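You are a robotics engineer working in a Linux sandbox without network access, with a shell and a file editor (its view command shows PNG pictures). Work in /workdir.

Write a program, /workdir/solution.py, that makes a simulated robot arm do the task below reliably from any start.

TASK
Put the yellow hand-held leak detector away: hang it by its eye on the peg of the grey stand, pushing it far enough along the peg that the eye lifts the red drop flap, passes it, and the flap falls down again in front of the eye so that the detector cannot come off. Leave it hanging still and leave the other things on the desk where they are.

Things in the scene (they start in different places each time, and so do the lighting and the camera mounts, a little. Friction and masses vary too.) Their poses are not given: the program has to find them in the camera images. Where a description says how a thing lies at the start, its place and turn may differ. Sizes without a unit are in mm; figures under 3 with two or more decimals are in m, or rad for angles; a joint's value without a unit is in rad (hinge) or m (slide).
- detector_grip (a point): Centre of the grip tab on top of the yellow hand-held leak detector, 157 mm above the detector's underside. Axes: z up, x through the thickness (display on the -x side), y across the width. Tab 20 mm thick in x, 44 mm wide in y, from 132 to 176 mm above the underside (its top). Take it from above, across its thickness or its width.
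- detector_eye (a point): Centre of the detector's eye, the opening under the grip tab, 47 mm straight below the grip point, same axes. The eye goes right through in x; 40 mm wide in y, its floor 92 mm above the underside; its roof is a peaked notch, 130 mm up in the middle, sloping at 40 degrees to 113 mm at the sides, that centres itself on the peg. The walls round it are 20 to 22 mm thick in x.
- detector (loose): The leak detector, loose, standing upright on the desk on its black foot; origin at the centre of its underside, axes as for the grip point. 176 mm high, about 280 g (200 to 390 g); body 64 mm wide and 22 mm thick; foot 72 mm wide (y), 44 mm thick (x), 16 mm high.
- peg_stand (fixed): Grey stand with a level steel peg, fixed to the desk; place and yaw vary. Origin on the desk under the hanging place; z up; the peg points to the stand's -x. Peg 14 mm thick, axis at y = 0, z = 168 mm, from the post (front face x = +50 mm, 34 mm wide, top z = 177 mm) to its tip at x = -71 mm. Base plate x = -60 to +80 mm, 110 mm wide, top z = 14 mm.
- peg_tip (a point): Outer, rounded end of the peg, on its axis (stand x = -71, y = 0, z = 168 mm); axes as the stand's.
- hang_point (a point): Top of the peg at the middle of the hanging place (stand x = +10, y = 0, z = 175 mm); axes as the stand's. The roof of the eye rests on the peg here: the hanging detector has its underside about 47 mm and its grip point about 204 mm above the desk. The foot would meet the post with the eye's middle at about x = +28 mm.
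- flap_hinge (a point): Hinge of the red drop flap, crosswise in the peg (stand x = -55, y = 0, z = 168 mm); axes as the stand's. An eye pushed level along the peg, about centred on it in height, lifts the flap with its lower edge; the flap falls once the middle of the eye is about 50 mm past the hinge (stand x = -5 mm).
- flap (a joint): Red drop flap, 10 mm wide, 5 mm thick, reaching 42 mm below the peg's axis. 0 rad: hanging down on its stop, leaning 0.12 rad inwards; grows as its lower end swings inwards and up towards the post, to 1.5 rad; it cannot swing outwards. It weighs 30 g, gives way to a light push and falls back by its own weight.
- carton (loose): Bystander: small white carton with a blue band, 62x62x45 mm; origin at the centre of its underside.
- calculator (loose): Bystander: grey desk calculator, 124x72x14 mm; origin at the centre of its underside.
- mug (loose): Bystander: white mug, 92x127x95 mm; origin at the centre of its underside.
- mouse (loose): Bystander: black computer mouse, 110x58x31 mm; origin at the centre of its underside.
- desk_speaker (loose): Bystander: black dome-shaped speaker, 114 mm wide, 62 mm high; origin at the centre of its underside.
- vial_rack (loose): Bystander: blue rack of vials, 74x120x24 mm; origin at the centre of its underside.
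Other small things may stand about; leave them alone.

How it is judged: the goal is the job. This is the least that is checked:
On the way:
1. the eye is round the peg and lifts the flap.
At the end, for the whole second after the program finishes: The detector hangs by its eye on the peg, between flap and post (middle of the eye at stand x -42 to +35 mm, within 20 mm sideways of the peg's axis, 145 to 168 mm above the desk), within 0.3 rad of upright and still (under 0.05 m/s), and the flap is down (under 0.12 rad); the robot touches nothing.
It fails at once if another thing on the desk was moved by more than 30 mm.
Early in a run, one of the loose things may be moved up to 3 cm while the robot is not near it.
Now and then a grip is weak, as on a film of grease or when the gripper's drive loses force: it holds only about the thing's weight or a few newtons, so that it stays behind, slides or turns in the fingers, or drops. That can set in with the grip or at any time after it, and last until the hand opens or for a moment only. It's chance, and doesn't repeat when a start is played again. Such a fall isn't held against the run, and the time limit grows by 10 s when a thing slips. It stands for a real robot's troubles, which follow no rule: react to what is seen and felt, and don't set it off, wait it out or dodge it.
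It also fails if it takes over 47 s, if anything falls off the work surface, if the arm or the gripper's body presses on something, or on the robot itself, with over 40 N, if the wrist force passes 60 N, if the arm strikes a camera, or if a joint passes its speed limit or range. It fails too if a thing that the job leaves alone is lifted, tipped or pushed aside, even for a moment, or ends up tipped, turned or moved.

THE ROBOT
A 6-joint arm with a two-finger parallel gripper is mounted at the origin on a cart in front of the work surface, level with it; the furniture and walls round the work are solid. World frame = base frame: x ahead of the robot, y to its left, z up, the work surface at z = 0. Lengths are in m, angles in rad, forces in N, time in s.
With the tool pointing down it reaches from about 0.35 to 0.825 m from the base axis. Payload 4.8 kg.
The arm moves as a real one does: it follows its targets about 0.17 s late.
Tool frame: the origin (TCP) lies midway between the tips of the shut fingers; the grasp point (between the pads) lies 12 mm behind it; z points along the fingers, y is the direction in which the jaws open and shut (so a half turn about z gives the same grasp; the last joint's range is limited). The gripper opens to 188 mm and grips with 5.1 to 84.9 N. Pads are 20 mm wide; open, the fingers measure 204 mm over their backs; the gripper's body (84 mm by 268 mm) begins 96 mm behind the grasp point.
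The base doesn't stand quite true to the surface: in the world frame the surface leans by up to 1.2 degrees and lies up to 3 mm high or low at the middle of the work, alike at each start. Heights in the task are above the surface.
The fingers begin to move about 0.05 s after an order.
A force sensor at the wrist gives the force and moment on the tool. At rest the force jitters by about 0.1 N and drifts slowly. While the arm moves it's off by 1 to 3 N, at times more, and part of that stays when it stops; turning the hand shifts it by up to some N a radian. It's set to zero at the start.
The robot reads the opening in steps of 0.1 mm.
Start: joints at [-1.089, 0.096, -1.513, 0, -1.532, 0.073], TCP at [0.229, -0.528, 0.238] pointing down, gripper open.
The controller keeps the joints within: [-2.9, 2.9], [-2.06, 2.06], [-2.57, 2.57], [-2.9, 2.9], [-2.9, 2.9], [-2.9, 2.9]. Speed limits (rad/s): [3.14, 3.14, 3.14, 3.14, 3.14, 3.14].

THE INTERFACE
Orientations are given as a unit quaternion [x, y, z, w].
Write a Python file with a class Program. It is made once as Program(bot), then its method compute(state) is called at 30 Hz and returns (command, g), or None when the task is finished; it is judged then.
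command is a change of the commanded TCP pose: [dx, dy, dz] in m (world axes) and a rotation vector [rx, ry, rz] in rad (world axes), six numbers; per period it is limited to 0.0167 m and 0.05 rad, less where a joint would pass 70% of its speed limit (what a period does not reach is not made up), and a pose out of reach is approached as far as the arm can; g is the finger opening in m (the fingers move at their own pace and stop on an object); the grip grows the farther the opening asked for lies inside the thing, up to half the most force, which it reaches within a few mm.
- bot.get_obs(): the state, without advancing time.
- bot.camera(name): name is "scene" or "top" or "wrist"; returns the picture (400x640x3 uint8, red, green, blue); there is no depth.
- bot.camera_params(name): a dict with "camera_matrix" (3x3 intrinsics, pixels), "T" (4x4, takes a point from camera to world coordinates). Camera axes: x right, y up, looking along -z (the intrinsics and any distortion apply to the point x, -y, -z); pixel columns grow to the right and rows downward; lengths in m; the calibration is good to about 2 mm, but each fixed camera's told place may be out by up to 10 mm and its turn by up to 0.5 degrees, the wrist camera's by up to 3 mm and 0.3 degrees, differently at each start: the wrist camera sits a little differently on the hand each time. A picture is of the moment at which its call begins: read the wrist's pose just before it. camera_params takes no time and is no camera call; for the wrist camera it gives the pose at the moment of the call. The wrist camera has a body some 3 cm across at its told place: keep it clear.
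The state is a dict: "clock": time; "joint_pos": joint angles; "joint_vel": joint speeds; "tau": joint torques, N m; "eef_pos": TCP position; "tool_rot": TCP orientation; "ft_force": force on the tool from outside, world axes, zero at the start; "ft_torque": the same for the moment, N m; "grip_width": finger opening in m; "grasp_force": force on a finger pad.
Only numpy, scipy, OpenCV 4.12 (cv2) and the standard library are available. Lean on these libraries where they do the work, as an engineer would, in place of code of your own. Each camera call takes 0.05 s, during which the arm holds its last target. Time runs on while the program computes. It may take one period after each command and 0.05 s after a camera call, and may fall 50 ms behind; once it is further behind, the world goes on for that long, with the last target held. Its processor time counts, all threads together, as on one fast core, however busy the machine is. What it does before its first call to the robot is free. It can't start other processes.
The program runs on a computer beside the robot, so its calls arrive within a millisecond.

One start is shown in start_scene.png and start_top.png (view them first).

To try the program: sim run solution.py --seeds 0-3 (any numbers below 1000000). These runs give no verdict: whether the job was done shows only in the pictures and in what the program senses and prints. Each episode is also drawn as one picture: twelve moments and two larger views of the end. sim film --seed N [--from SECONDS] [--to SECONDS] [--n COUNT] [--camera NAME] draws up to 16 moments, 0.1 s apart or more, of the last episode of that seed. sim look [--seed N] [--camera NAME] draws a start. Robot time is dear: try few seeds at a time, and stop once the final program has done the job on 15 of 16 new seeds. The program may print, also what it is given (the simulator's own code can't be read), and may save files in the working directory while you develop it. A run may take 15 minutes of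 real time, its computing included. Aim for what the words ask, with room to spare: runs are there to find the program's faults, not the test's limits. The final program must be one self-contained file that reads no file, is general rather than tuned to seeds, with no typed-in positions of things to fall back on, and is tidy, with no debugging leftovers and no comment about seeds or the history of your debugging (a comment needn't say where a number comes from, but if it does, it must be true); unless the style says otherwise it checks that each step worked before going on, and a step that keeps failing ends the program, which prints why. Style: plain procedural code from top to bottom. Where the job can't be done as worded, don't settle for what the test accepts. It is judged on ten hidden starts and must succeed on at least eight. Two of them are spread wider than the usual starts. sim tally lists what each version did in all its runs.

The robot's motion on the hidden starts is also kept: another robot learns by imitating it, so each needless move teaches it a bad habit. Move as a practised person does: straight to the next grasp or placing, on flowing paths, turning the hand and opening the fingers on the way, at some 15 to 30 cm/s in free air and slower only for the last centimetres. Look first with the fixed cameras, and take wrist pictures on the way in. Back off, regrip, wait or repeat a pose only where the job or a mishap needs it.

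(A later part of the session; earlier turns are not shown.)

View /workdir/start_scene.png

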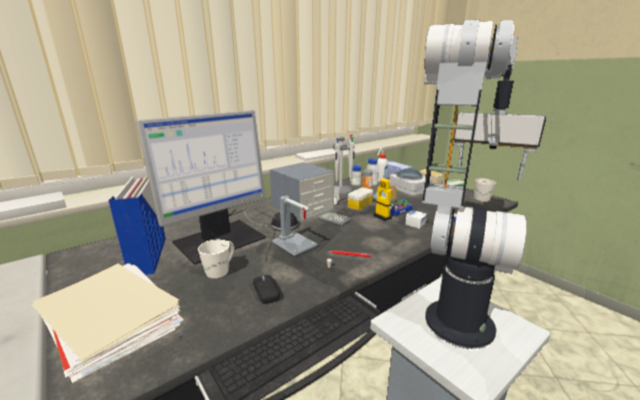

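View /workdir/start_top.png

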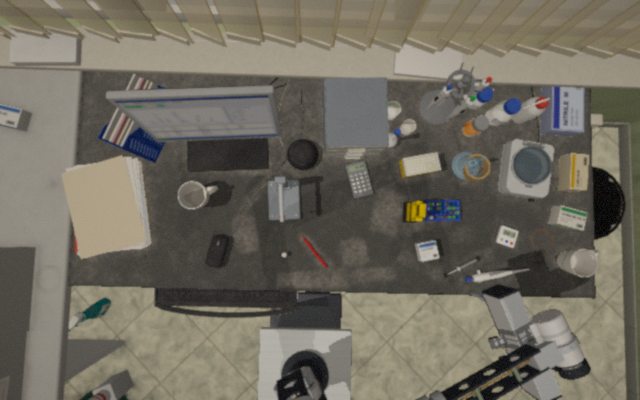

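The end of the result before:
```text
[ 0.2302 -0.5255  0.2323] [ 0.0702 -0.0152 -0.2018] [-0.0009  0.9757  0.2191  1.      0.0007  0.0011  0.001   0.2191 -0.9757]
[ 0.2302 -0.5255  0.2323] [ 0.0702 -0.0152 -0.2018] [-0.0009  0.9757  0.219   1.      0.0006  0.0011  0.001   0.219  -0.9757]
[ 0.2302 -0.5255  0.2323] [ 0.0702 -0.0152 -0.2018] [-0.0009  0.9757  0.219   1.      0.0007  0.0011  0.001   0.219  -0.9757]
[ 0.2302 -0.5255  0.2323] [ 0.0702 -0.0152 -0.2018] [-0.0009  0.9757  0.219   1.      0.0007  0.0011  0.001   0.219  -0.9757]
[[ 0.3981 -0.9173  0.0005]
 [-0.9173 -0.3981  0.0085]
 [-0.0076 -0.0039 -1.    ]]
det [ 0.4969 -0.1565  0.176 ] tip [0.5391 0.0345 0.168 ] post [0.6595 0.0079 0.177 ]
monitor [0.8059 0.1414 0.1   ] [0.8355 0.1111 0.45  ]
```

```bash
cd /workdir; cat > explore.py <<'E'
import numpy as np, cv2, pickle
from scipy.spatial.transform import Rotation as R
def down(a): return R.from_matrix([[np.cos(a),np.sin(a),0],[np.sin(a),-np.cos(a),0],[0,0,-1]])
class Program:
    def __init__(s,bot):
        s.bot=bot; s.gen=s.run(); s.pics=[]; s.log=[]
        o=bot.get_obs(); s.p=o['eef_pos'].copy(); s.r=R.from_quat(o['tool_rot']); s.g=.188
    def pic(s):
        o=s.bot.get_obs(); c=s.bot.camera_params('wrist'); s.pics.append((s.bot.camera('wrist'),c,o))
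    def go(s,p,a,T,g,n=0):
        p0,r0=s.p.copy(),s.r; w=(down(a)*r0.inv()).as_rotvec(); N=int(T*30)
        for i in range(1,N+1):
            u=i/N;u=u*u*(3-2*u); q=p0+(np.array(p)-p0)*u; r=R.from_rotvec(w*u)*r0
            c=np.r_[q-s.p,(r*s.r.inv()).as_rotvec()]; s.p,s.r=q,r
            yield c,g
            if n and i%n==0: s.pic()
    def run(s):
        a=.32;D=np.array([.497,-.1565]);b=-.217;S=np.array([.608,.02]);e=np.array([np.cos(b),np.sin(b)])
        yield from s.go([*D,.25],a,2.2,.1,11)
        yield from s.go([*D,.25],a,.5,.1,15)
        yield from s.go([*D,.145],a,1,.1,15)
        yield from s.go([*D,.145],a,1,.03,30)
        yield from s.go([*D,.205],a,.7,.03,21)
        yield from s.go([*(S-.13*e),.205],b,1.5,.03,11)
        yield from s.go([*(S-.13*e),.205],b,.7,.03,21)
        pickle.dump((s.pics,s.log),open('data/ex0.pkl','wb'))
    def compute(s,st):
        s.log.append((st,s.p.copy()))
        return next(s.gen,None)
E
sim run explore.py --seeds 0; python3 - <<'E'
from dev import *
P,L=pickle.load(open('data/ex0.pkl','rb'))
print(len(P))
for st,p in L[::4]: print('%.2f'%st['clock'],p,(st['eef_pos']-p)*1000,st['ft_force'].round(1),st['grip_width'],round(st['grasp_force'],1))
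I=[p[0][:300] for p in P][1:]
I+= [I[0]*0]*(-len(I)%3)
cv2.imwrite('pics/W.png',np.vstack([np.hstack(I[i:i+3]) for i in range(0,len(I),3)])[...,::-1])
E
```

View /workdir/pics/W.png

```text
seed 0: ran (9.7 s)
  peaks (forces smoothed over 0.04 s; joint_speed as a share of its limit): {'wrist_N': 6.94, 'joint_speed': 0.29}
seed 0 drawn, picture: /workdir/pics/film_14_0.png
1 run
16
0.00 [ 0.2302 -0.5255  0.2323] [0. 0. 0.] [0. 0. 0.] 0.188136 0.0
0.13 [ 0.233  -0.5216  0.2325] [-2.7954 -3.8775 -0.2229] [ 0.1 -0.2 -0.1] 0.176696 0.0
0.27 [ 0.241  -0.5106  0.233 ] [-10.4688 -13.9086   0.7492] [-0.1 -0.7 -1.5] 0.14612 0.0
0.45 [ 0.2534 -0.4934  0.2338] [-12.7809 -16.7817   4.0025] [ 0.3  0.9 -1. ] 0.10493599999999999 0.0
0.58 [ 0.2696 -0.471   0.2349] [-17.8217 -25.6348   4.4195] [-1.8 -0.  -2.6] 0.100256 0.0
0.72 [ 0.2888 -0.4444  0.2362] [-24.018  -33.1221   4.5789] [-1.1 -0.7 -1.8] 0.100048 0.0
0.90 [ 0.3104 -0.4146  0.2376] [-19.6851 -28.0597   5.2838] [-1.2 -0.1 -1.6] 0.100048 0.0
1.03 [ 0.3335 -0.3826  0.2391] [-26.779  -38.041    4.6347] [ 0.4  1.2 -0.8] 0.100048 0.0
1.17 [ 0.3575 -0.3494  0.2407] [-29.9818 -42.4147   4.6105] [ 0.1 -0.2 -2.3] 0.100048 0.0
1.35 [ 0.3817 -0.3159  0.2423] [-22.5984 -33.2263   5.093 ] [ 1.8  4.2 -3.4] 0.100048 0.0
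1.48 [ 0.4054 -0.2832  0.2439] [-30.2194 -42.3852   4.8335] [-2.4 -2.4 -0.2] 0.100048 0.0
1.62 [ 0.4278 -0.2522  0.2454] [-28.1753 -40.1304   4.8101] [-0.   2.5 -0.5] 0.100048 0.0
1.80 [ 0.4483 -0.2239  0.2468] [-24.5872 -30.7008   3.447 ] [-2.   0.4 -2.7] 0.100048 0.0
1.93 [ 0.4661 -0.1993  0.2479] [-26.3065 -31.7942   4.5074] [ 0.6  0.3 -1. ] 0.100048 0.0
2.12 [ 0.4805 -0.1793  0.2489] [-15.5659 -16.9292   5.2794] [-0.9 -0.3 -0.3] 0.100048 0.0
2.25 [ 0.4908 -0.1651  0.2496] [-15.4891 -18.0053   5.4898] [-0.7 -0.4 -0.8] 0.100048 0.0
2.38 [ 0.4963 -0.1575  0.25  ] [-10.7336 -13.6145   5.7096] [-1.3 -0.5 -2.3] 0.100048 0.0
2.57 [ 0.497  -0.1565  0.25  ] [-2.819  -2.2921  5.9914] [-0.1  1.5 -1.4] 0.100048 0.0
2.70 [ 0.497  -0.1565  0.25  ] [-1.8878 -2.0593  6.0857] [-0.7  0.1 -1.8] 0.100048 0.0
2.83 [ 0.497  -0.1565  0.25  ] [-1.6727 -2.1507  6.167 ] [-0.8 -0.3 -1.7] 0.100048 0.0
2.97 [ 0.497  -0.1565  0.25  ] [-1.8048 -2.1019  6.1937] [-0.8 -0.2 -1.5] 0.100048 0.0
3.15 [ 0.497  -0.1565  0.2471] [-1.7715 -2.1196  9.1259] [-0.7 -0.3 -1.9] 0.100048 0.0
3.28 [ 0.497  -0.1565  0.2355] [-1.0991 -2.2206 20.3483] [-0.6 -0.3 -0.3] 0.100048 0.0
3.42 [ 0.497  -0.1565  0.218 ] [-0.3865 -2.1963 27.6722] [-1.8 -0.4 -0.5] 0.100048 0.0
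3.55 [ 0.497  -0.1565  0.1975] [-0.9317 -2.0361 30.8413] [-0.6 -0.9 -2.2] 0.100048 0.0
3.73 [ 0.497  -0.1565  0.177 ] [-1.3065 -1.9518 28.0517] [-0.8 -0.3 -0.8] 0.100048 0.0
3.87 [ 0.497  -0.1565  0.1595] [-1.3687 -1.9247 27.7318] [-0.4  0.  -1.9] 0.100048 0.0
4.00 [ 0.497  -0.1565  0.1479] [-1.6202 -1.8752 21.7994] [-1.7  0.4 -2. ] 0.100048 0.0
4.18 [ 0.497  -0.1565  0.145 ] [-1.7851 -1.8466  9.6965] [-0.8 -0.7 -2.3] 0.100048 0.0
4.32 [ 0.497  -0.1565  0.145 ] [-1.4183 -2.1441  7.1278] [-0.5 -1.8 -0.9] 0.08143199999999999 0.5
4.45 [ 0.497  -0.1565  0.145 ] [-1.8514 -4.4666  6.9031] [-0.3 -0.8 -1.2] 0.050024 0.4
4.58 [ 0.497  -0.1565  0.145 ] [-1.9424 -4.9444  6.8093] [-0.  -0.9 -0.2] 0.045655999999999995 40.6
4.72 [ 0.497  -0.1565  0.145 ] [-1.8849 -4.7802  6.8063] [-0.8 -1.7  0.1] 0.045655999999999995 40.7
4.85 [ 0.497  -0.1565  0.145 ] [-1.7399 -4.3226  6.7951] [-0.5 -2.5  0.7] 0.045655999999999995 40.9
4.98 [ 0.497  -0.1565  0.145 ] [-1.617  -4.1877  6.7638] [-0.7 -2.1  2.7] 0.045655999999999995 40.8
5.12 [ 0.497  -0.1565  0.145 ] [-1.5161 -4.0779  6.772 ] [-0.9 -2.2  3. ] 0.045655999999999995 40.8
5.30 [ 0.497  -0.1565  0.1483] [-1.3347 -3.7653  3.4792] [-0.5 -3.5  3.3] 0.045655999999999995 41.1
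5.43 [ 0.497  -0.1565  0.1606] [-2.5336 -3.4731 -8.6962] [ 0.3 -5.8  0.2] 0.045759999999999995 41.4
5.57 [ 0.497  -0.1565  0.1771] [ -7.4638   6.5576 -20.5738] [-1.9  0.8 -6.1] 0.045655999999999995 40.2
5.70 [ 0.497  -0.1565  0.1931] [ -3.3055   4.3514 -17.6478] [-1.  -0.7 -3.9] 0.045655999999999995 40.4
5.83 [ 0.497  -0.1565  0.2035] [ 0.2492  0.3715 -9.5544] [-0.4 -0.8 -4. ] 0.045655999999999995 40.4
6.02 [ 0.4969 -0.1553  0.205 ] [-1.4407 -2.1164  3.0274] [-1.2  0.1 -3.7] 0.045655999999999995 40.4
6.15 [ 0.4962 -0.1466  0.205 ] [ -0.6662 -11.1656   5.2256] [-0.8 -0.1 -4.8] 0.045655999999999995 40.4
6.28 [ 0.495  -0.1307  0.205 ] [  1.1537 -22.4548   8.7661] [-1.7 -0.8 -3.5] 0.045655999999999995 40.4
6.47 [ 0.4933 -0.1094  0.205 ] [  2.3449 -24.4551   9.4382] [-1.3 -0.3 -4.5] 0.045655999999999995 40.3
6.60 [ 0.4914 -0.0845  0.205 ] [  2.7654 -33.5865   9.4199] [-1.2 -1.4 -4.8] 0.045655999999999995 40.4
6.73 [ 0.4893 -0.0577  0.205 ] [  3.3583 -36.6813   9.4684] [-1.2 -1.  -4.3] 0.045655999999999995 40.4
6.92 [ 0.4872 -0.0306  0.205 ] [  3.4448 -29.4638   9.473 ] [-1.9  0.5 -3.6] 0.045655999999999995 40.3
7.05 [ 0.4852 -0.005   0.205 ] [  3.6552 -33.2033   9.5569] [-0.7 -0.9 -3.7] 0.045655999999999995 40.4
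7.23 [0.4834 0.0173 0.205 ] [  2.7597 -23.4511   9.6041] [-0.7  1.9 -5. ] 0.045655999999999995 40.3
7.37 [0.4821 0.0347 0.205 ] [  2.8331 -20.6691   9.6481] [-0.2 -0.4 -4. ] 0.045655999999999995 40.5
7.50 [0.4813 0.0454 0.205 ] [  2.1676 -16.5912   9.5818] [-0.8  0.5 -4.1] 0.045655999999999995 40.4
7.68 [0.481 0.048 0.205] [ 1.1405 -3.2831  9.4854] [-0.2  2.4 -4.3] 0.045655999999999995 40.2
7.82 [0.481 0.048 0.205] [-0.2303 -1.8269  8.1899] [-0.3  0.6 -4.6] 0.045655999999999995 40.4
7.95 [0.481 0.048 0.205] [-1.0282 -1.7691  7.316 ] [-0.5  0.2 -4.5] 0.045655999999999995 40.4
8.08 [0.481 0.048 0.205] [-1.2945 -2.0837  6.9297] [-0.3  0.2 -4.4] 0.045655999999999995 40.4
8.22 [0.481 0.048 0.205] [-1.4127 -2.2291  6.7439] [-0.5  0.2 -4.4] 0.045655999999999995 40.4
8.35 [0.481 0.048 0.205] [-1.4843 -2.2351  6.6585] [-0.6  0.1 -4.2] 0.045655999999999995 40.4
```

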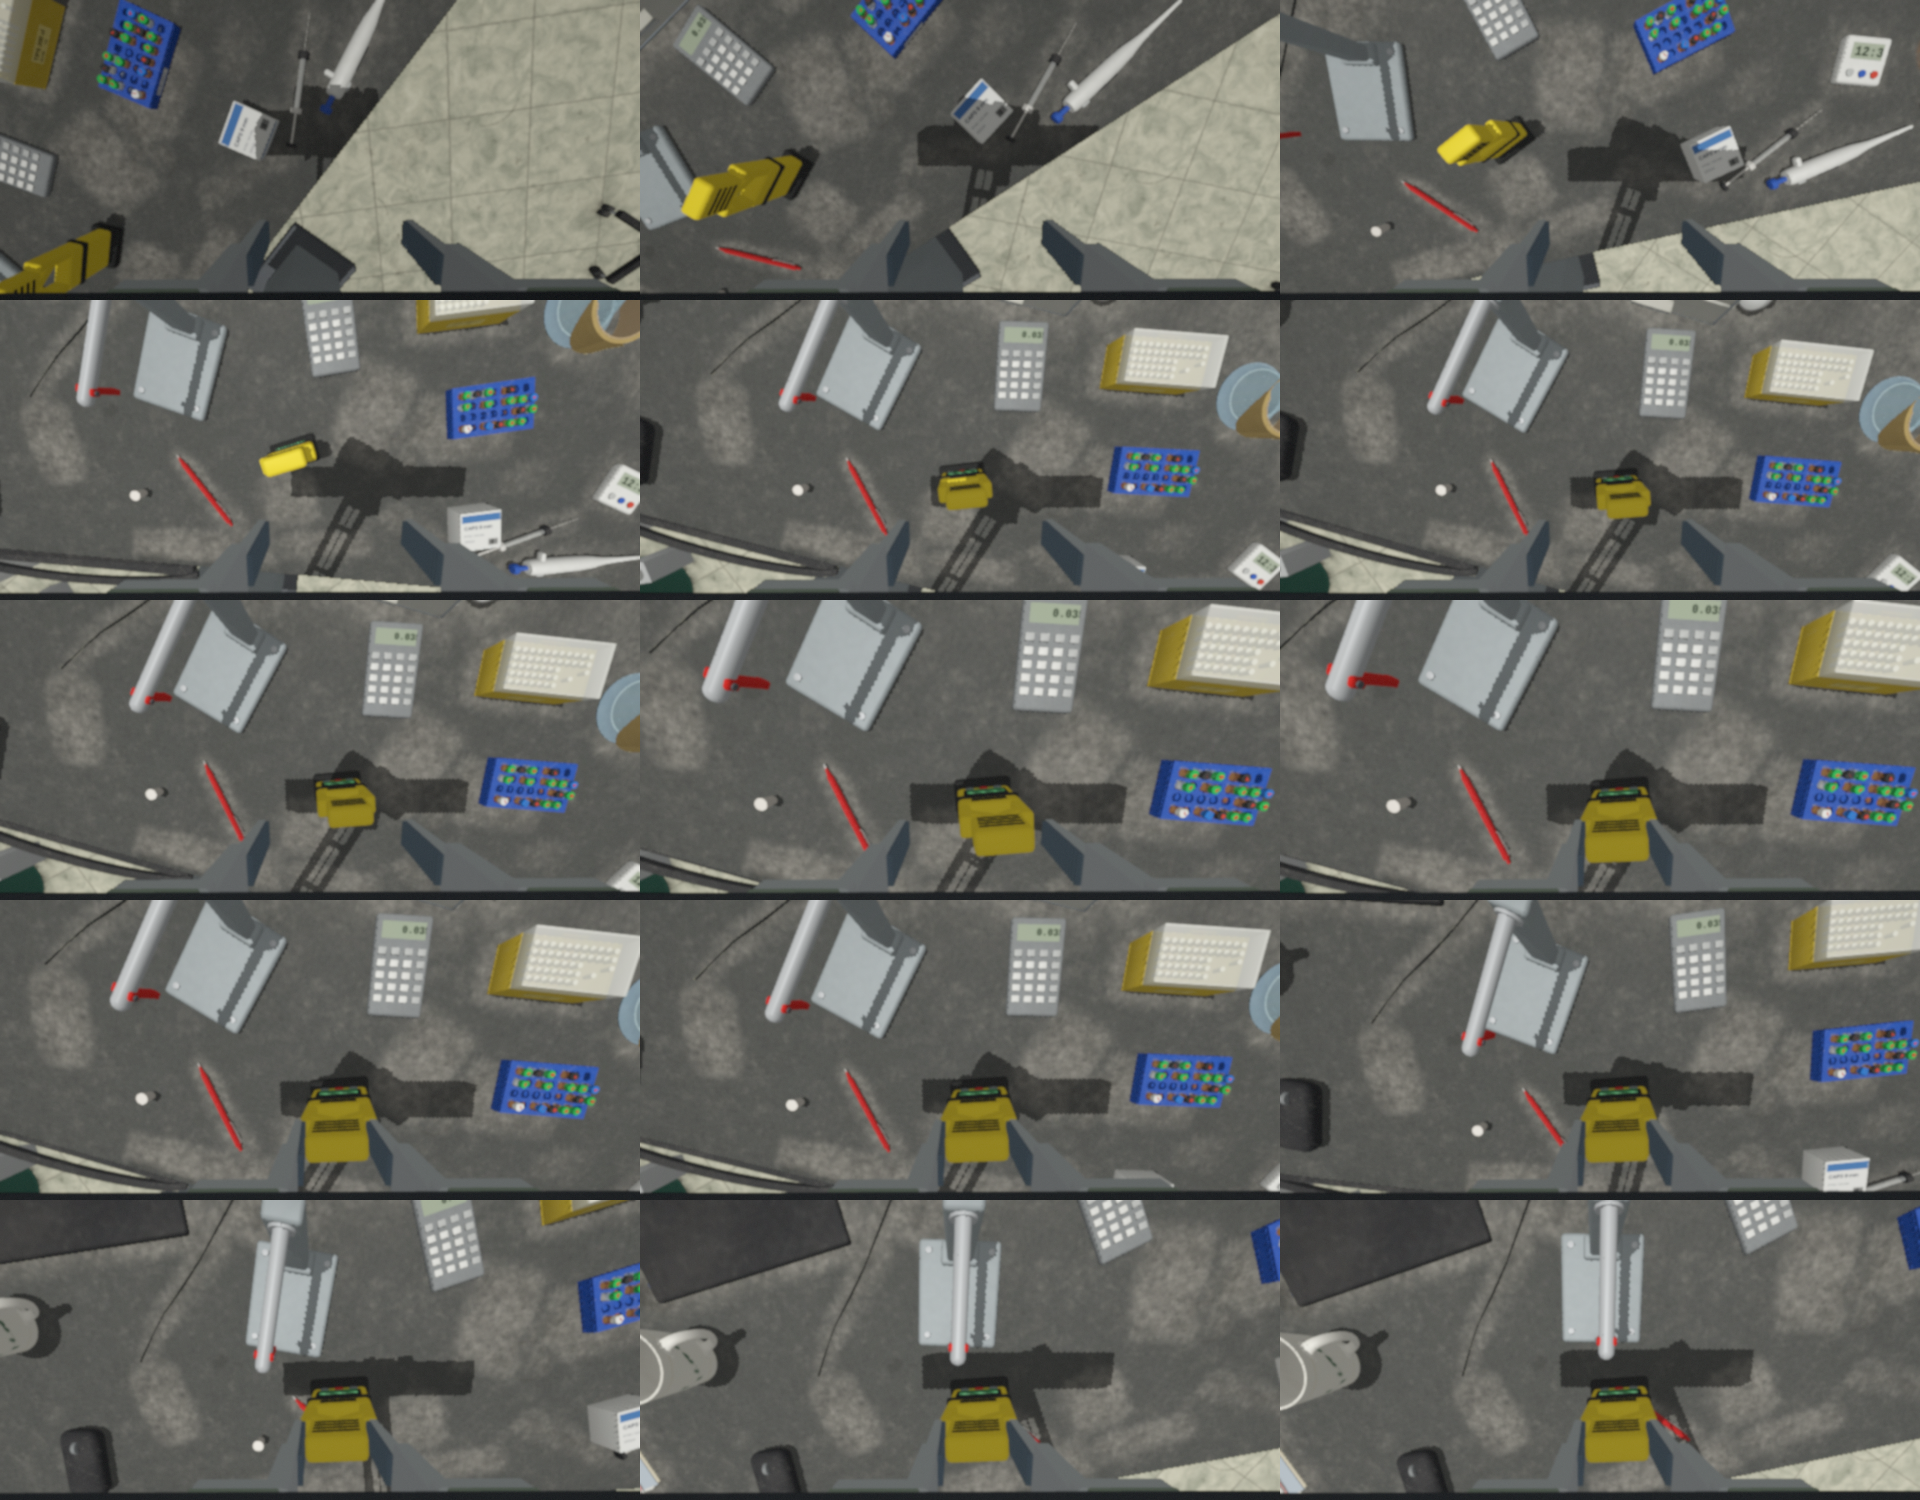

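```bash
cd /workdir; python3 - <<'E'
from dev import *
P,L=pickle.load(open('data/ex0.pkl','rb'))
def z(i,u,v,w=160,h=130,f=4): return cv2.resize(P[i][0][v:v+h,u:u+w],None,fx=f,fy=f,interpolation=cv2.INTER_CUBIC)
I=[z(2,30,120),z(3,130,80),z(7,260,140),z(10,260,160),z(8,40,0),z(4,70,0),z(13,200,0),z(15,250,0),z(15,250,100)]
cv2.imwrite('pics/W.png',np.vstack([np.hstack(I[i:i+3]) for i in range(0,len(I),3)])[...,::-1])
E
```

View /workdir/pics/W.png

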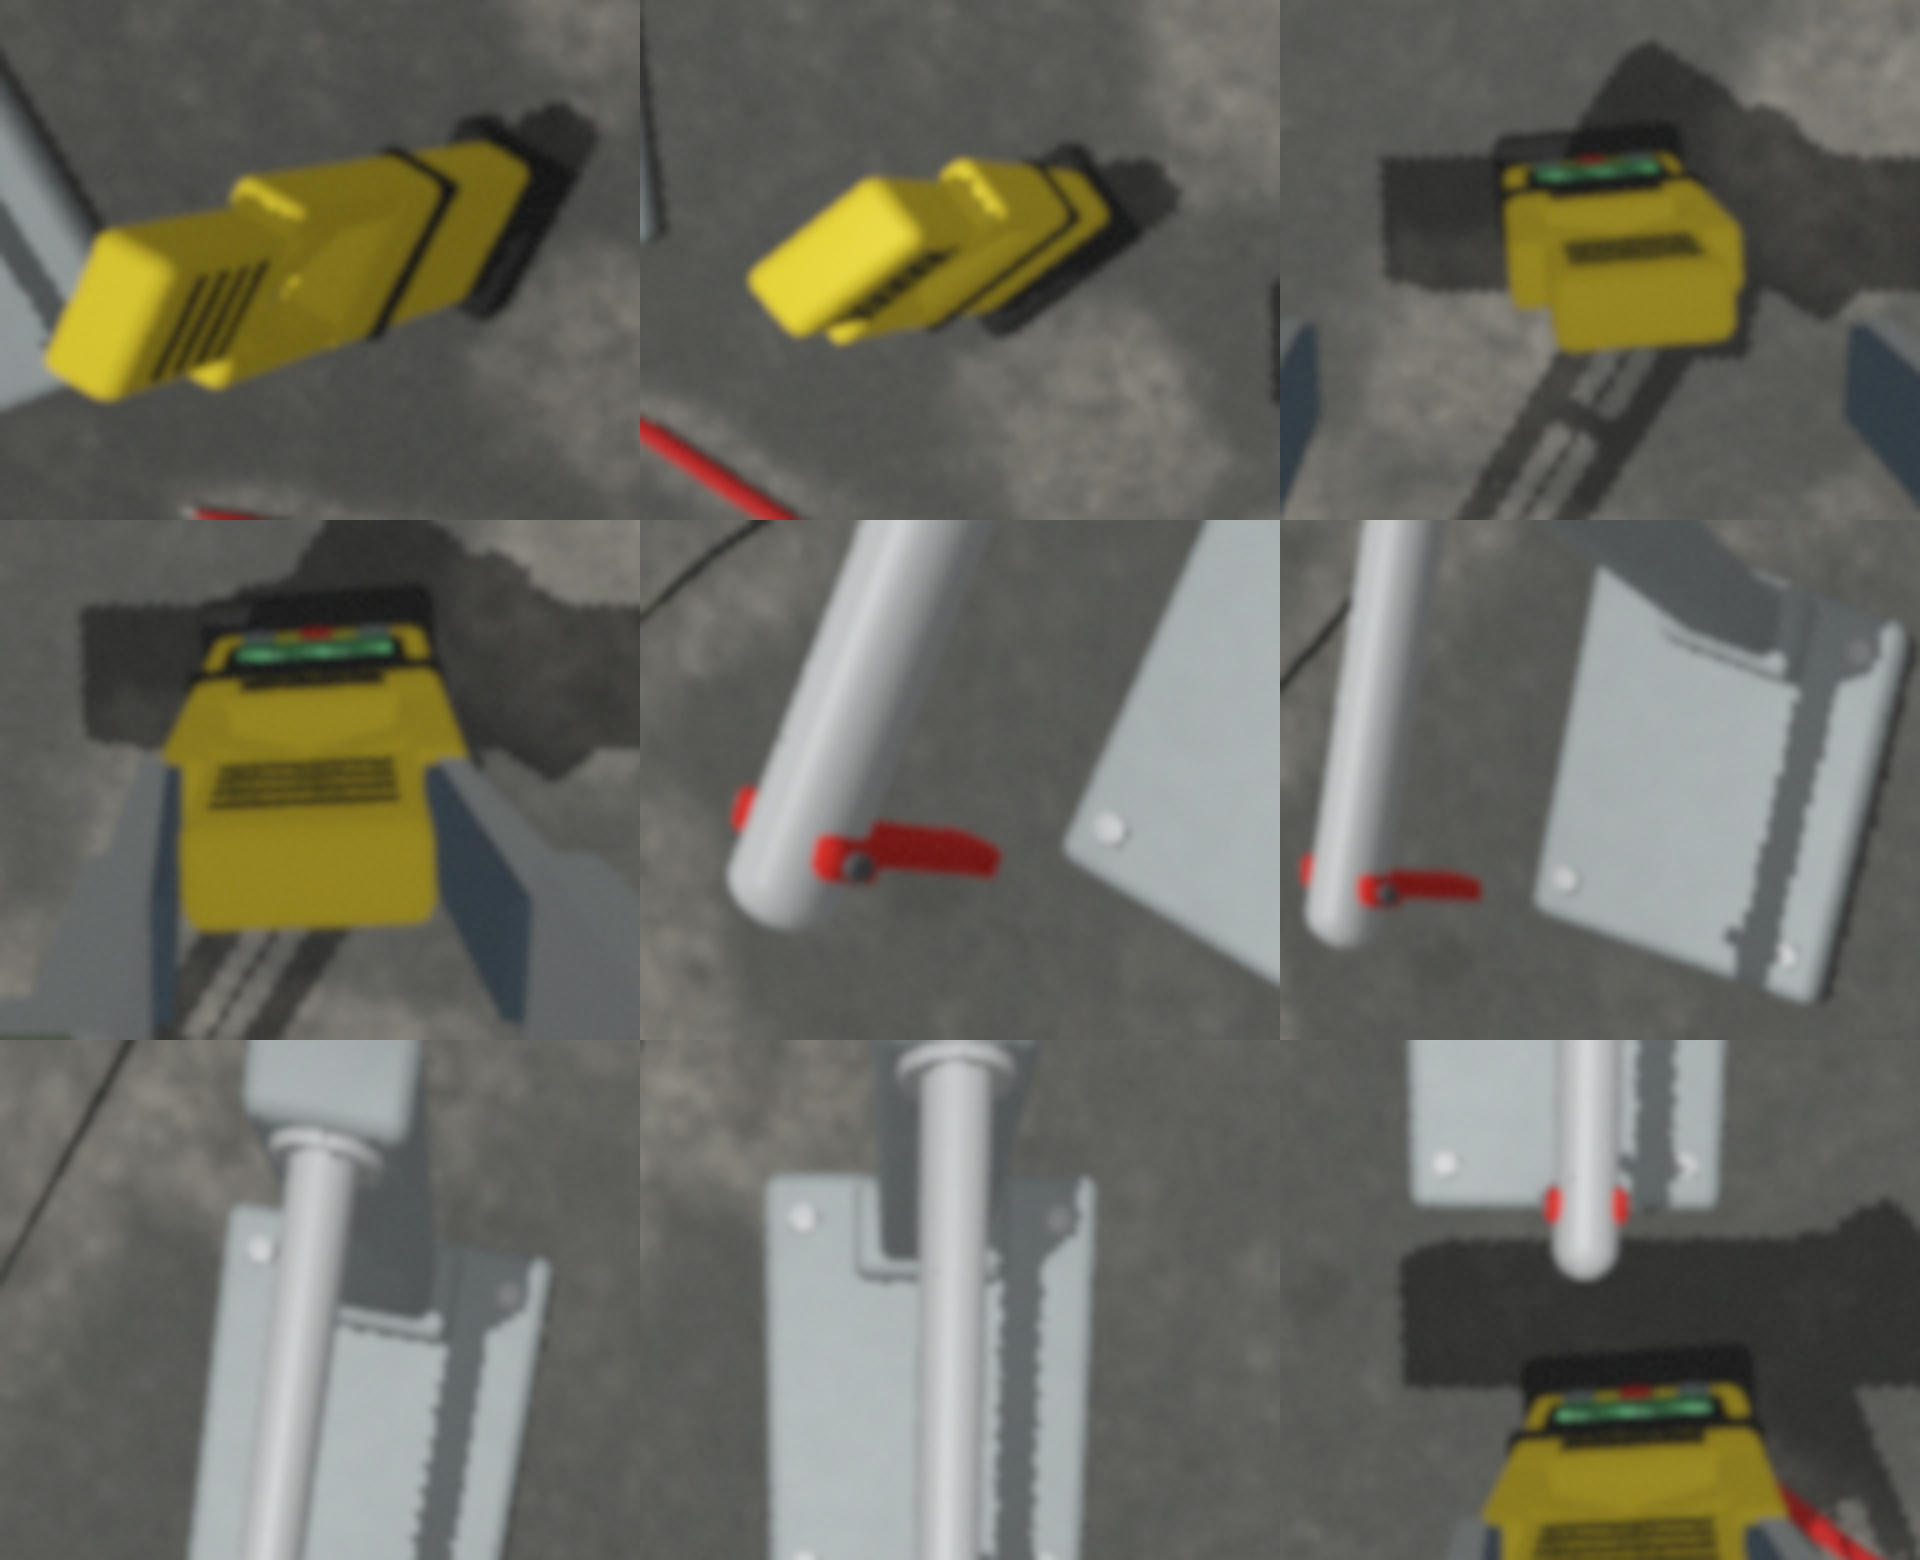

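```bash
cd /workdir; cat > vision.py <<'E'
"""Hang the yellow leak detector on the peg of the grey stand, behind the drop flap.

The fixed cameras give the rough places of detector and stand. Wrist pictures taken on the move
refine both, and show how the detector sits in the fingers. Poses are 4x4 matrices, lengths in m.
"""
from collections import namedtuple
from itertools import product

import cv2
import numpy as np
from scipy.spatial.transform import Rotation

cv2.setNumThreads(1)

View = namedtuple("View", "image K T hidden")   # hidden: picture polygons that the gripper covers
Estimate = namedtuple("Estimate", "pose cov")   # cov: shift and turn, in the axes of the pose's parent


# ---------------------------------------------------------------- shapes

def box(x, y, z, bevel=0.0017):
    """Corners of a bevelled box, given its range along each axis."""
    corners = np.array(list(product(x, y, z)))
    inwards = np.sign(corners.mean(0) - corners) * bevel
    return np.vstack([corners + inwards * (1 - axis) for axis in np.eye(3)])


def peg_shape():
    """Points on the peg, from the post to the rounded tip."""
    turn = np.linspace(0, 2 * np.pi, 16, endpoint=False)
    rings = [(0.046, 0.007)] + [(-0.064 - 0.007 * np.sin(a), 0.007 * np.cos(a)) for a in (0, 0.5, 1, 1.45)]
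    return np.array([[x, r * np.cos(a), PEG_HEIGHT + r * np.sin(a)] for x, r in rings for a in turn])


# The detector's frame is its grip point.
GRIP_HEIGHT = 0.157
EYE = np.array([0, 0, -0.047])
TAB = box((-0.010, 0.010), (-0.022, 0.022), (-0.030, 0.019))
BODY = box((-0.011, 0.011), (-0.032, 0.032), (-0.143, -0.025))
DETECTOR = [TAB, BODY]

PEG_HEIGHT = 0.168
PLATE = box((-0.060, 0.080), (-0.055, 0.055), (0.008, 0.014), 0.001)
POST = box((0.050, 0.080), (-0.017, 0.017), (0.014, 0.177))
STAND = [peg_shape(), PLATE]
FLAP = np.array([-0.052, 0, 0.144])


# ---------------------------------------------------------------- geometry

def make_pose(position, rotation=np.eye(3)):
    pose = np.eye(4)
    pose[:3, :3], pose[:3, 3] = rotation, position
    return pose


def turn(axes, angles):
    return Rotation.from_euler(axes, angles).as_matrix()


def apply(pose, points):
    return points @ pose[:3, :3].T + pose[:3, 3]


def nudge(pose, step):
    return make_pose(pose[:3, 3] + step[:3], Rotation.from_rotvec(step[3:]).as_matrix() @ pose[:3, :3])


def heading(pose):
    return np.arctan2(-pose[0, 1], pose[1, 1])


def wrap(angle, period=2 * np.pi):
    return (angle + period / 2) % period - period / 2


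def spread(xy, z, tilt, yaw):
    return np.diag(np.square([xy, xy, z, tilt, tilt, yaw]))


def project(view, points):
    p = (points - view.T[:3, 3]) @ view.T[:3, :3] * [1, -1, -1]
    return p[..., :2] / np.maximum(p[..., 2:], 0.01) * view.K[0, 0] + view.K[:2, 2]


def back_project(view, pixel, height):
    ray = view.T[:3, :3] @ (np.linalg.solve(view.K, [*pixel, 1]) * [1, -1, -1])
    return view.T[:3, 3] + ray * (height - view.T[2, 3]) / ray[2]


def hull(view, points):
    return cv2.convexHull(project(view, points).astype(np.float32))[:, 0]


def inside(polygon, pixels):
    edge = np.roll(polygon, -1, 0) - polygon
    to = pixels[:, None] - polygon
    return (edge[:, 0] * to[..., 1] - edge[:, 1] * to[..., 0] >= 0).all(1)


# ---------------------------------------------------------------- pictures

def take(bot, name):
    state, params = bot.get_obs(), bot.camera_params(name)
    view = View(bot.camera(name), np.array(params["camera_matrix"]), np.array(params["T"]), [])
    if name == "wrist":
        view.hidden.extend(hull(view, apply(tool_pose(state), part)) for part in gripper_shape(state["grip_width"]))
    return view, state


def tool_pose(state):
    return make_pose(state["eef_pos"], Rotation.from_quat(state["tool_rot"]).as_matrix())


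def gripper_shape(opening):
    """Convex parts that cover the gripper's body and fingers, in the tool frame."""
    parts = [box((-0.044, 0.044), (-0.136, 0.136), (-0.150, -0.106), 0)]
    for side in (-1, 1):
        inner = side * (opening / 2 + 0.002)
        parts.append(np.vstack([box((-0.012, 0.012), (inner, inner + side * 0.009), (-0.050, 0.002), 0),
                                box((-0.018, 0.018), (inner, inner + side * 0.040), (-0.108, -0.085), 0)]))
    return parts


def yellowness(image):
    red, green, blue = cv2.split(image)
    return cv2.subtract(cv2.min(red, green), blue)


def yellow_mask(image, gap):
    """Yellow pixels, with dark markings up to gap pixels wide filled in."""
    yellow = yellowness(image)
    mask = ((yellow > 30) & (yellow > 0.45 * image[..., 0])).astype(np.uint8)
    return cv2.morphologyEx(mask, cv2.MORPH_CLOSE, np.ones((gap, gap), np.uint8))


def redness(image):
    red, green, blue = cv2.split(image.astype(np.float32))
    return (red - np.maximum(green, blue)) / (red + 20)


def sample(picture, pixels):
    return cv2.remap(picture, pixels.astype(np.float32), None, cv2.INTER_LINEAR, borderMode=cv2.BORDER_REPLICATE)


# ---------------------------------------------------------------- outline fitting

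def outline(view, parts, pose, covers=()):
    """Points on the visible outline of convex parts, their outward normals in the picture,
    and the share of the outline that is in sight."""
    clouds = [apply(pose, part) for part in parts]
    polygons = [hull(view, cloud) for cloud in clouds]
    points, normals, total = [], [], 0
    for i, cloud in enumerate(clouds):
        pixels = project(view, cloud)
        ring = cv2.convexHull(pixels.astype(np.float32), returnPoints=False)[:, 0]
        ring = np.append(ring, ring[0])
        edge = np.diff(pixels[ring], axis=0)
        length = np.hypot(*edge.T) + 1e-9
        start = np.append(0, np.cumsum(length))
        along = np.linspace(0, start[-1], 70, endpoint=False)
        k = np.searchsorted(start, along, "right") - 1
        point = cloud[ring[k]] + ((along - start[k]) / length[k])[:, None] * (cloud[ring[k + 1]] - cloud[ring[k]])
        pixel = project(view, point)
        keep = np.ones(len(point), bool)
        for polygon in polygons[:i] + polygons[i + 1:]:
            keep &= ~inside(polygon, pixel)
        total += keep.sum()
        keep &= ((pixel > 4) & (pixel < np.array(view.image.shape[1::-1]) - 5)).all(1)
        for polygon in [*view.hidden, *covers]:
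            keep &= ~inside(polygon, pixel)
        points.append(point[keep])
        normals.append((edge[k, ::-1] * [1, -1] / length[k, None])[keep])
    points = np.vstack(points)
    return points, np.vstack(normals), len(points) / total


def pixel_jacobian(view, points, pose):
    """Pixels of the points, and how they move with a shift and a turn of the pose."""
    pixels = project(view, points)
    moves = [np.broadcast_to(axis, points.shape) for axis in np.eye(3)]
    moves += [np.cross(axis, points - pose[:3, 3]) for axis in np.eye(3)]
    moved = project(view, points + 1e-5 * np.array(moves))
    return pixels, ((moved - pixels) / 1e-5).transpose(1, 2, 0)


DRAWS = np.random.default_rng(0).standard_normal((500, 6)) * np.linspace(0, 1.6, 500)[:, None] ** 0.5


def fit_outline(view, picture, contrast, parts, prior, search, covers=()):
    """Fit parts that are brighter in `picture` than their surroundings: a coarse search over the
    covariance `search`, then a Kalman update of `prior` from the edges found along the outline.
    Returns the estimate and the share of the outline that lies on an edge (None if out of sight)."""
    pose = prior.pose
    for scale in (1, 0.45, 0.2):
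        points, normals, in_sight = outline(view, parts, pose, covers)
        if in_sight < 0.4:
            return prior, None
        pixels, jacobian = pixel_jacobian(view, points, pose)
        steps = scale * DRAWS @ np.linalg.cholesky(search).T
        shifts = (steps @ jacobian.reshape(-1, 6).T).reshape(len(steps), -1, 2)
        side = normals * np.clip(0.5 * shifts.std(), 1.5, 6)
        drop = sample(picture, pixels + shifts - side) - sample(picture, pixels + shifts + side)
        pose = nudge(pose, steps[np.argmax(np.clip(drop, -0.3 * contrast, 2 * contrast).sum(1))])

    prior_weight = np.linalg.inv(prior.cov)
    for reach in (6, 4, 3, 3):
        points, normals, in_sight = outline(view, parts, pose, covers)
        if in_sight < 0.4:
            return prior, None
        pixels, jacobian = pixel_jacobian(view, points, pose)
        offsets = np.arange(-reach - 1, reach + 1.1, 0.25)
        profile = sample(picture, pixels[:, None] + offsets[:, None] * normals[:, None])
        drop, offsets = profile[:, :-8] - profile[:, 8:], offsets[4:-4]
        peak = np.argmax(drop * (1 - 0.4 * (offsets / reach) ** 2), axis=1)
        strong = drop[np.arange(len(peak)), peak] > 0.5 * contrast
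        around = np.maximum(drop, 1e-3) ** 3 * (np.abs(offsets - offsets[peak, None]) <= 1.5)
        miss = around @ offsets / around.sum(1)
        weight = strong / (1 + (2.5 * miss / reach) ** 2) / 2.0 ** 2
        rows = np.einsum("ni,nij->nj", normals, jacobian)
        away = np.append(pose[:3, 3] - prior.pose[:3, 3],
                         Rotation.from_matrix(pose[:3, :3] @ prior.pose[:3, :3].T).as_rotvec())
        cov = np.linalg.inv(prior_weight + rows.T * weight @ rows)
        pose = nudge(pose, cov @ (rows.T @ (weight * miss) - prior_weight @ away))
    return Estimate(pose, (cov + cov.T) / 2), np.mean(strong & (np.abs(miss) < 1.5))


def fit_detector(view, prior, search, gap=9):
    picture = cv2.morphologyEx(yellowness(view.image), cv2.MORPH_CLOSE, np.ones((gap, gap), np.uint8))
    return fit_outline(view, picture.astype(np.float32), 30, DETECTOR, prior, search)


def fit_stand(view, prior, search, detector=None):
    covers = [hull(view, apply(prior.pose, POST))]
    if detector is not None:
        covers.append(hull(view, apply(detector, np.vstack(DETECTOR) * [2, 1.15, 1.1])))
    picture = cv2.cvtColor(view.image, cv2.COLOR_RGB2GRAY).astype(np.float32)
    return fit_outline(view, picture, 20, STAND, prior, search, covers)


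# ---------------------------------------------------------------- finding things

def in_reach(point):
    return point[0] > 0.25 and 0.3 < np.hypot(*point[:2]) < 0.85


def silhouette(view, pose, corner, shape):
    canvas = np.zeros(shape, np.uint8)
    for part in DETECTOR:
        cv2.fillConvexPoly(canvas, np.int32((hull(view, apply(pose, part)) - corner) * 16), 1, shift=4)
    return canvas


def detector_candidates(view, rests, gap):
    """For each yellow blob and each way of resting, the pose whose silhouette covers the blob best,
    with the overlap (intersection over union)."""
    count, labels, stats, centres = cv2.connectedComponentsWithStats(yellow_mask(view.image, gap))
    found = []
    for i, rest in product(range(1, count), rests):
        middle = apply(rest, np.array([0, 0, -0.055]))
        place = back_project(view, centres[i], middle[2])
        area = stats[i, 4] * (np.linalg.norm(place - view.T[:3, 3]) / view.K[0, 0]) ** 2
        if not in_reach(place) or area < 0.0008:
            continue
        corner = np.maximum(stats[i, :2] - stats[i, 2:4].max() // 2, 0)
        far = stats[i, :2] + stats[i, 2:4] + stats[i, 2:4].max() // 2
        blob = (labels[corner[1]:far[1], corner[0]:far[0]] == i).astype(np.uint8)
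        best = (0, None)
        for yaw in np.arange(0, np.pi if rest[2, 2] > 0.9 else 2 * np.pi, np.pi / 18):
            pose = make_pose(place, turn("z", yaw)) @ make_pose(-middle) @ rest
            moments = cv2.moments(silhouette(view, pose, corner, blob.shape), True)
            centre = corner + np.array([moments["m10"], moments["m01"]]) / max(moments["m00"], 1)
            pose[:3, 3] += place - back_project(view, centre, middle[2])
            drawn = silhouette(view, pose, corner, blob.shape)
            overlap = cv2.countNonZero(drawn & blob) / cv2.countNonZero(drawn | blob)
            if overlap > best[0]:
                best = (overlap, pose)
        if best[0] > 0.4:
            found.append(best)
    return found


STANDING = make_pose([0, 0, GRIP_HEIGHT])


def find_detector(top, scene):
    """The standing detector: the top camera's candidate that the scene camera bears out best."""
    yellow = cv2.dilate(yellow_mask(scene.image, 3), np.ones((9, 9), np.uint8))
    best = (0.3, None)
    for overlap, pose in detector_candidates(top, [STANDING], 3):
        drawn = silhouette(scene, pose, (0, 0), yellow.shape)
        score = overlap * (0.3 + 0.7 * cv2.countNonZero(drawn & yellow) / max(cv2.countNonZero(drawn), 1))
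        if score > best[0]:
            best = (score, pose)
    if best[1] is None:
        return None
    fitted, _ = fit_detector(top, Estimate(best[1], spread(0.005, 1e-4, 1e-3, 0.15)), spread(0.002, 1e-4, 1e-3, 0.05), 3)
    return Estimate(fitted.pose, spread(0.012, 0.005, 0.012, 0.15))


def flap_patch(scene, stand_pose, radius=12):
    """Red pixels of the scene picture round the place of the hanging flap."""
    centre = project(scene, apply(stand_pose, FLAP))
    return redness(cv2.getRectSubPix(scene.image, (2 * radius + 1,) * 2, tuple(np.round(centre)))) > 0.25


def find_stand(top, scene):
    """The stand: a bright rectangle of the plate's size, seen from above, with a red flap over one end."""
    cell, half = 0.004, 130
    grid = np.array([[cell, 0, 0.55 - half * cell], [0, cell, -half * cell], [0, 0, 0.014], [0, 0, 1]])
    to_pixel = top.K @ np.diag([1, -1, -1]) @ np.linalg.inv(top.T)[:3] @ grid
    grey = np.log(cv2.cvtColor(top.image, cv2.COLOR_RGB2GRAY).astype(np.float32) + 20)
    peaks = []
    for degrees in range(-90, 90, 5):
        spin = np.vstack([cv2.getRotationMatrix2D((half, half), -degrees, 1), [0, 0, 1]])
        desk = cv2.warpPerspective(grey, to_pixel @ spin, (2 * half,) * 2, flags=cv2.INTER_LINEAR | cv2.WARP_INVERSE_MAP)
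        along, across = (np.clip(cv2.Sobel(desk, -1, *order) / 4, -0.25, 0.25) for order in ((1, 0), (0, 1)))
        ends, sides = cv2.blur(along, (1, 25)), cv2.blur(across, (33, 1))
        edges = np.array([np.roll(ends, 17, 1), -np.roll(ends, -17, 1), np.roll(sides, 14, 0), -np.roll(sides, -13, 0)])
        score = edges.mean(0) + edges.min(0)
        for _ in range(3):
            _, value, _, where = cv2.minMaxLoc(score)
            cv2.circle(score, where, 10, 0, -1)
            peaks.append((value, np.radians(degrees), (grid @ spin @ [*where, 1])[:3]))
    for _, yaw, centre in sorted(peaks, key=lambda peak: -peak[0])[:40]:
        poses = [make_pose(centre, turn("z", a)) @ make_pose([-0.010, 0, -0.014]) for a in (yaw, yaw + np.pi)]
        pose = max(poses, key=lambda p: flap_patch(scene, p).sum())
        if in_reach(centre) and flap_patch(scene, pose).sum() >= 6:
            fitted, support = fit_stand(top, Estimate(pose, spread(0.005, 1e-4, 1e-3, 0.06)), spread(0.002, 1e-4, 1e-3, 0.03))
            if support and support > 0.5:
                return Estimate(fitted.pose, spread(0.012, 0.006, 0.012, 0.03))
    return None
E
cat >> dev.py <<'E'
def draw(V,view,parts,pose,f=3,size=(150,120),col=(255,0,255),covers=()):
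    pts,n,_=V.outline(view,parts,pose,covers); uv=V.project(view,pts)
    c=V.project(view,V.apply(pose,np.vstack(parts))); c=(c.min(0)+c.max(0))/2
    o=np.round(c-np.array(size)/2)
    im=cv2.warpAffine(view.image,np.array([[f,0,-o[0]*f],[0,f,-o[1]*f]],float),(int(size[0]*f),int(size[1]*f)))
    for p in uv: cv2.circle(im,tuple(np.int32(np.round((p-o)*f))),1,col,-1)
    for h in view.hidden: cv2.polylines(im,[np.int32((h-o)*f)],True,(0,255,255))
    return im
def sheet(I,n,name='pics/W.png'):
    I=list(I);I+=[I[0]*0]*(-len(I)%n)
    cv2.imwrite(name,np.vstack([np.hstack(I[i:i+n]) for i in range(0,len(I),n)])[...,::-1])
E
cat > t1.py <<'E'
from dev import *; import vision as V, time
I=[]
for s in range(12):
    d=load(s); top,sc=[V.View(d[n][0],d[n][1]['camera_matrix'],d[n][1]['T'],[]) for n in('top','scene')]
    t=time.process_time(); D=V.find_detector(top,sc); t1=time.process_time(); S=V.find_stand(top,sc); t2=time.process_time()
    print(s,D.pose[:3,3],round(V.heading(D.pose),2),S.pose[:3,3],round(V.heading(S.pose),2),V.flap_patch(sc,S.pose).sum(),[round(c[0],2) for c in V.detector_candidates(top,[V.STANDING],3)],'%.3f %.3f'%(t1-t,t2-t1))
    I+=[draw(V,top,V.DETECTOR,D.pose,6,(50,50)),draw(V,top,V.STAND,S.pose,4,(75,75))]
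sheet(I,6)
E
python3 t1.py
```

View /workdir/pics/W.png

```text
0 [ 0.5    -0.1638  0.157 ] 0.35 [ 0.6077  0.0221 -0.    ] -0.25 24 [0.94] 0.051 0.094
1 [ 0.4251 -0.2264  0.157 ] 0.61 [ 0.5359  0.1125 -0.    ] 0.42 36 [0.82] 0.012 0.042
2 [ 0.5056 -0.1421  0.157 ] 2.48 [0.5933 0.0073 0.    ] 1.4 7 [0.88] 0.011 0.041
3 [ 0.4865 -0.1881  0.157 ] 1.48 [ 0.5361  0.0346 -0.    ] 0.15 27 [0.73] 0.011 0.041
4 [ 0.5547 -0.1674  0.157 ] 0.45 [ 0.6279  0.0108 -0.    ] -0.19 19 [0.83] 0.010 0.041
5 [ 0.3691 -0.3213  0.157 ] 1.42 [ 0.5454  0.1335 -0.    ] -0.07 36 [0.74] 0.010 0.041
6 [ 0.4545 -0.3027  0.157 ] 2.07 [ 0.6027  0.0589 -0.    ] 0.01 25 [0.69] 0.010 0.040
7 [ 0.4806 -0.1405  0.157 ] 0.33 [ 0.5691  0.2614 -0.    ] -0.09 38 [0.88] 0.010 0.039
8 [ 0.627  -0.2581  0.157 ] 1.29 [ 0.5753  0.1991 -0.    ] 0.32 32 [0.78] 0.009 0.039
9 [ 0.5066 -0.2247  0.157 ] 1.99 [ 0.6048  0.0294 -0.    ] 0.28 19 [0.71] 0.010 0.039
10 [ 0.5352 -0.3541  0.157 ] 1.55 [ 0.573   0.0273 -0.    ] -0.15 24 [0.91] 0.010 0.038
11 [ 0.4866 -0.1399  0.157 ] 1.58 [ 0.5398  0.2041 -0.    ] -0.25 45 [0.94] 0.011 0.040
```

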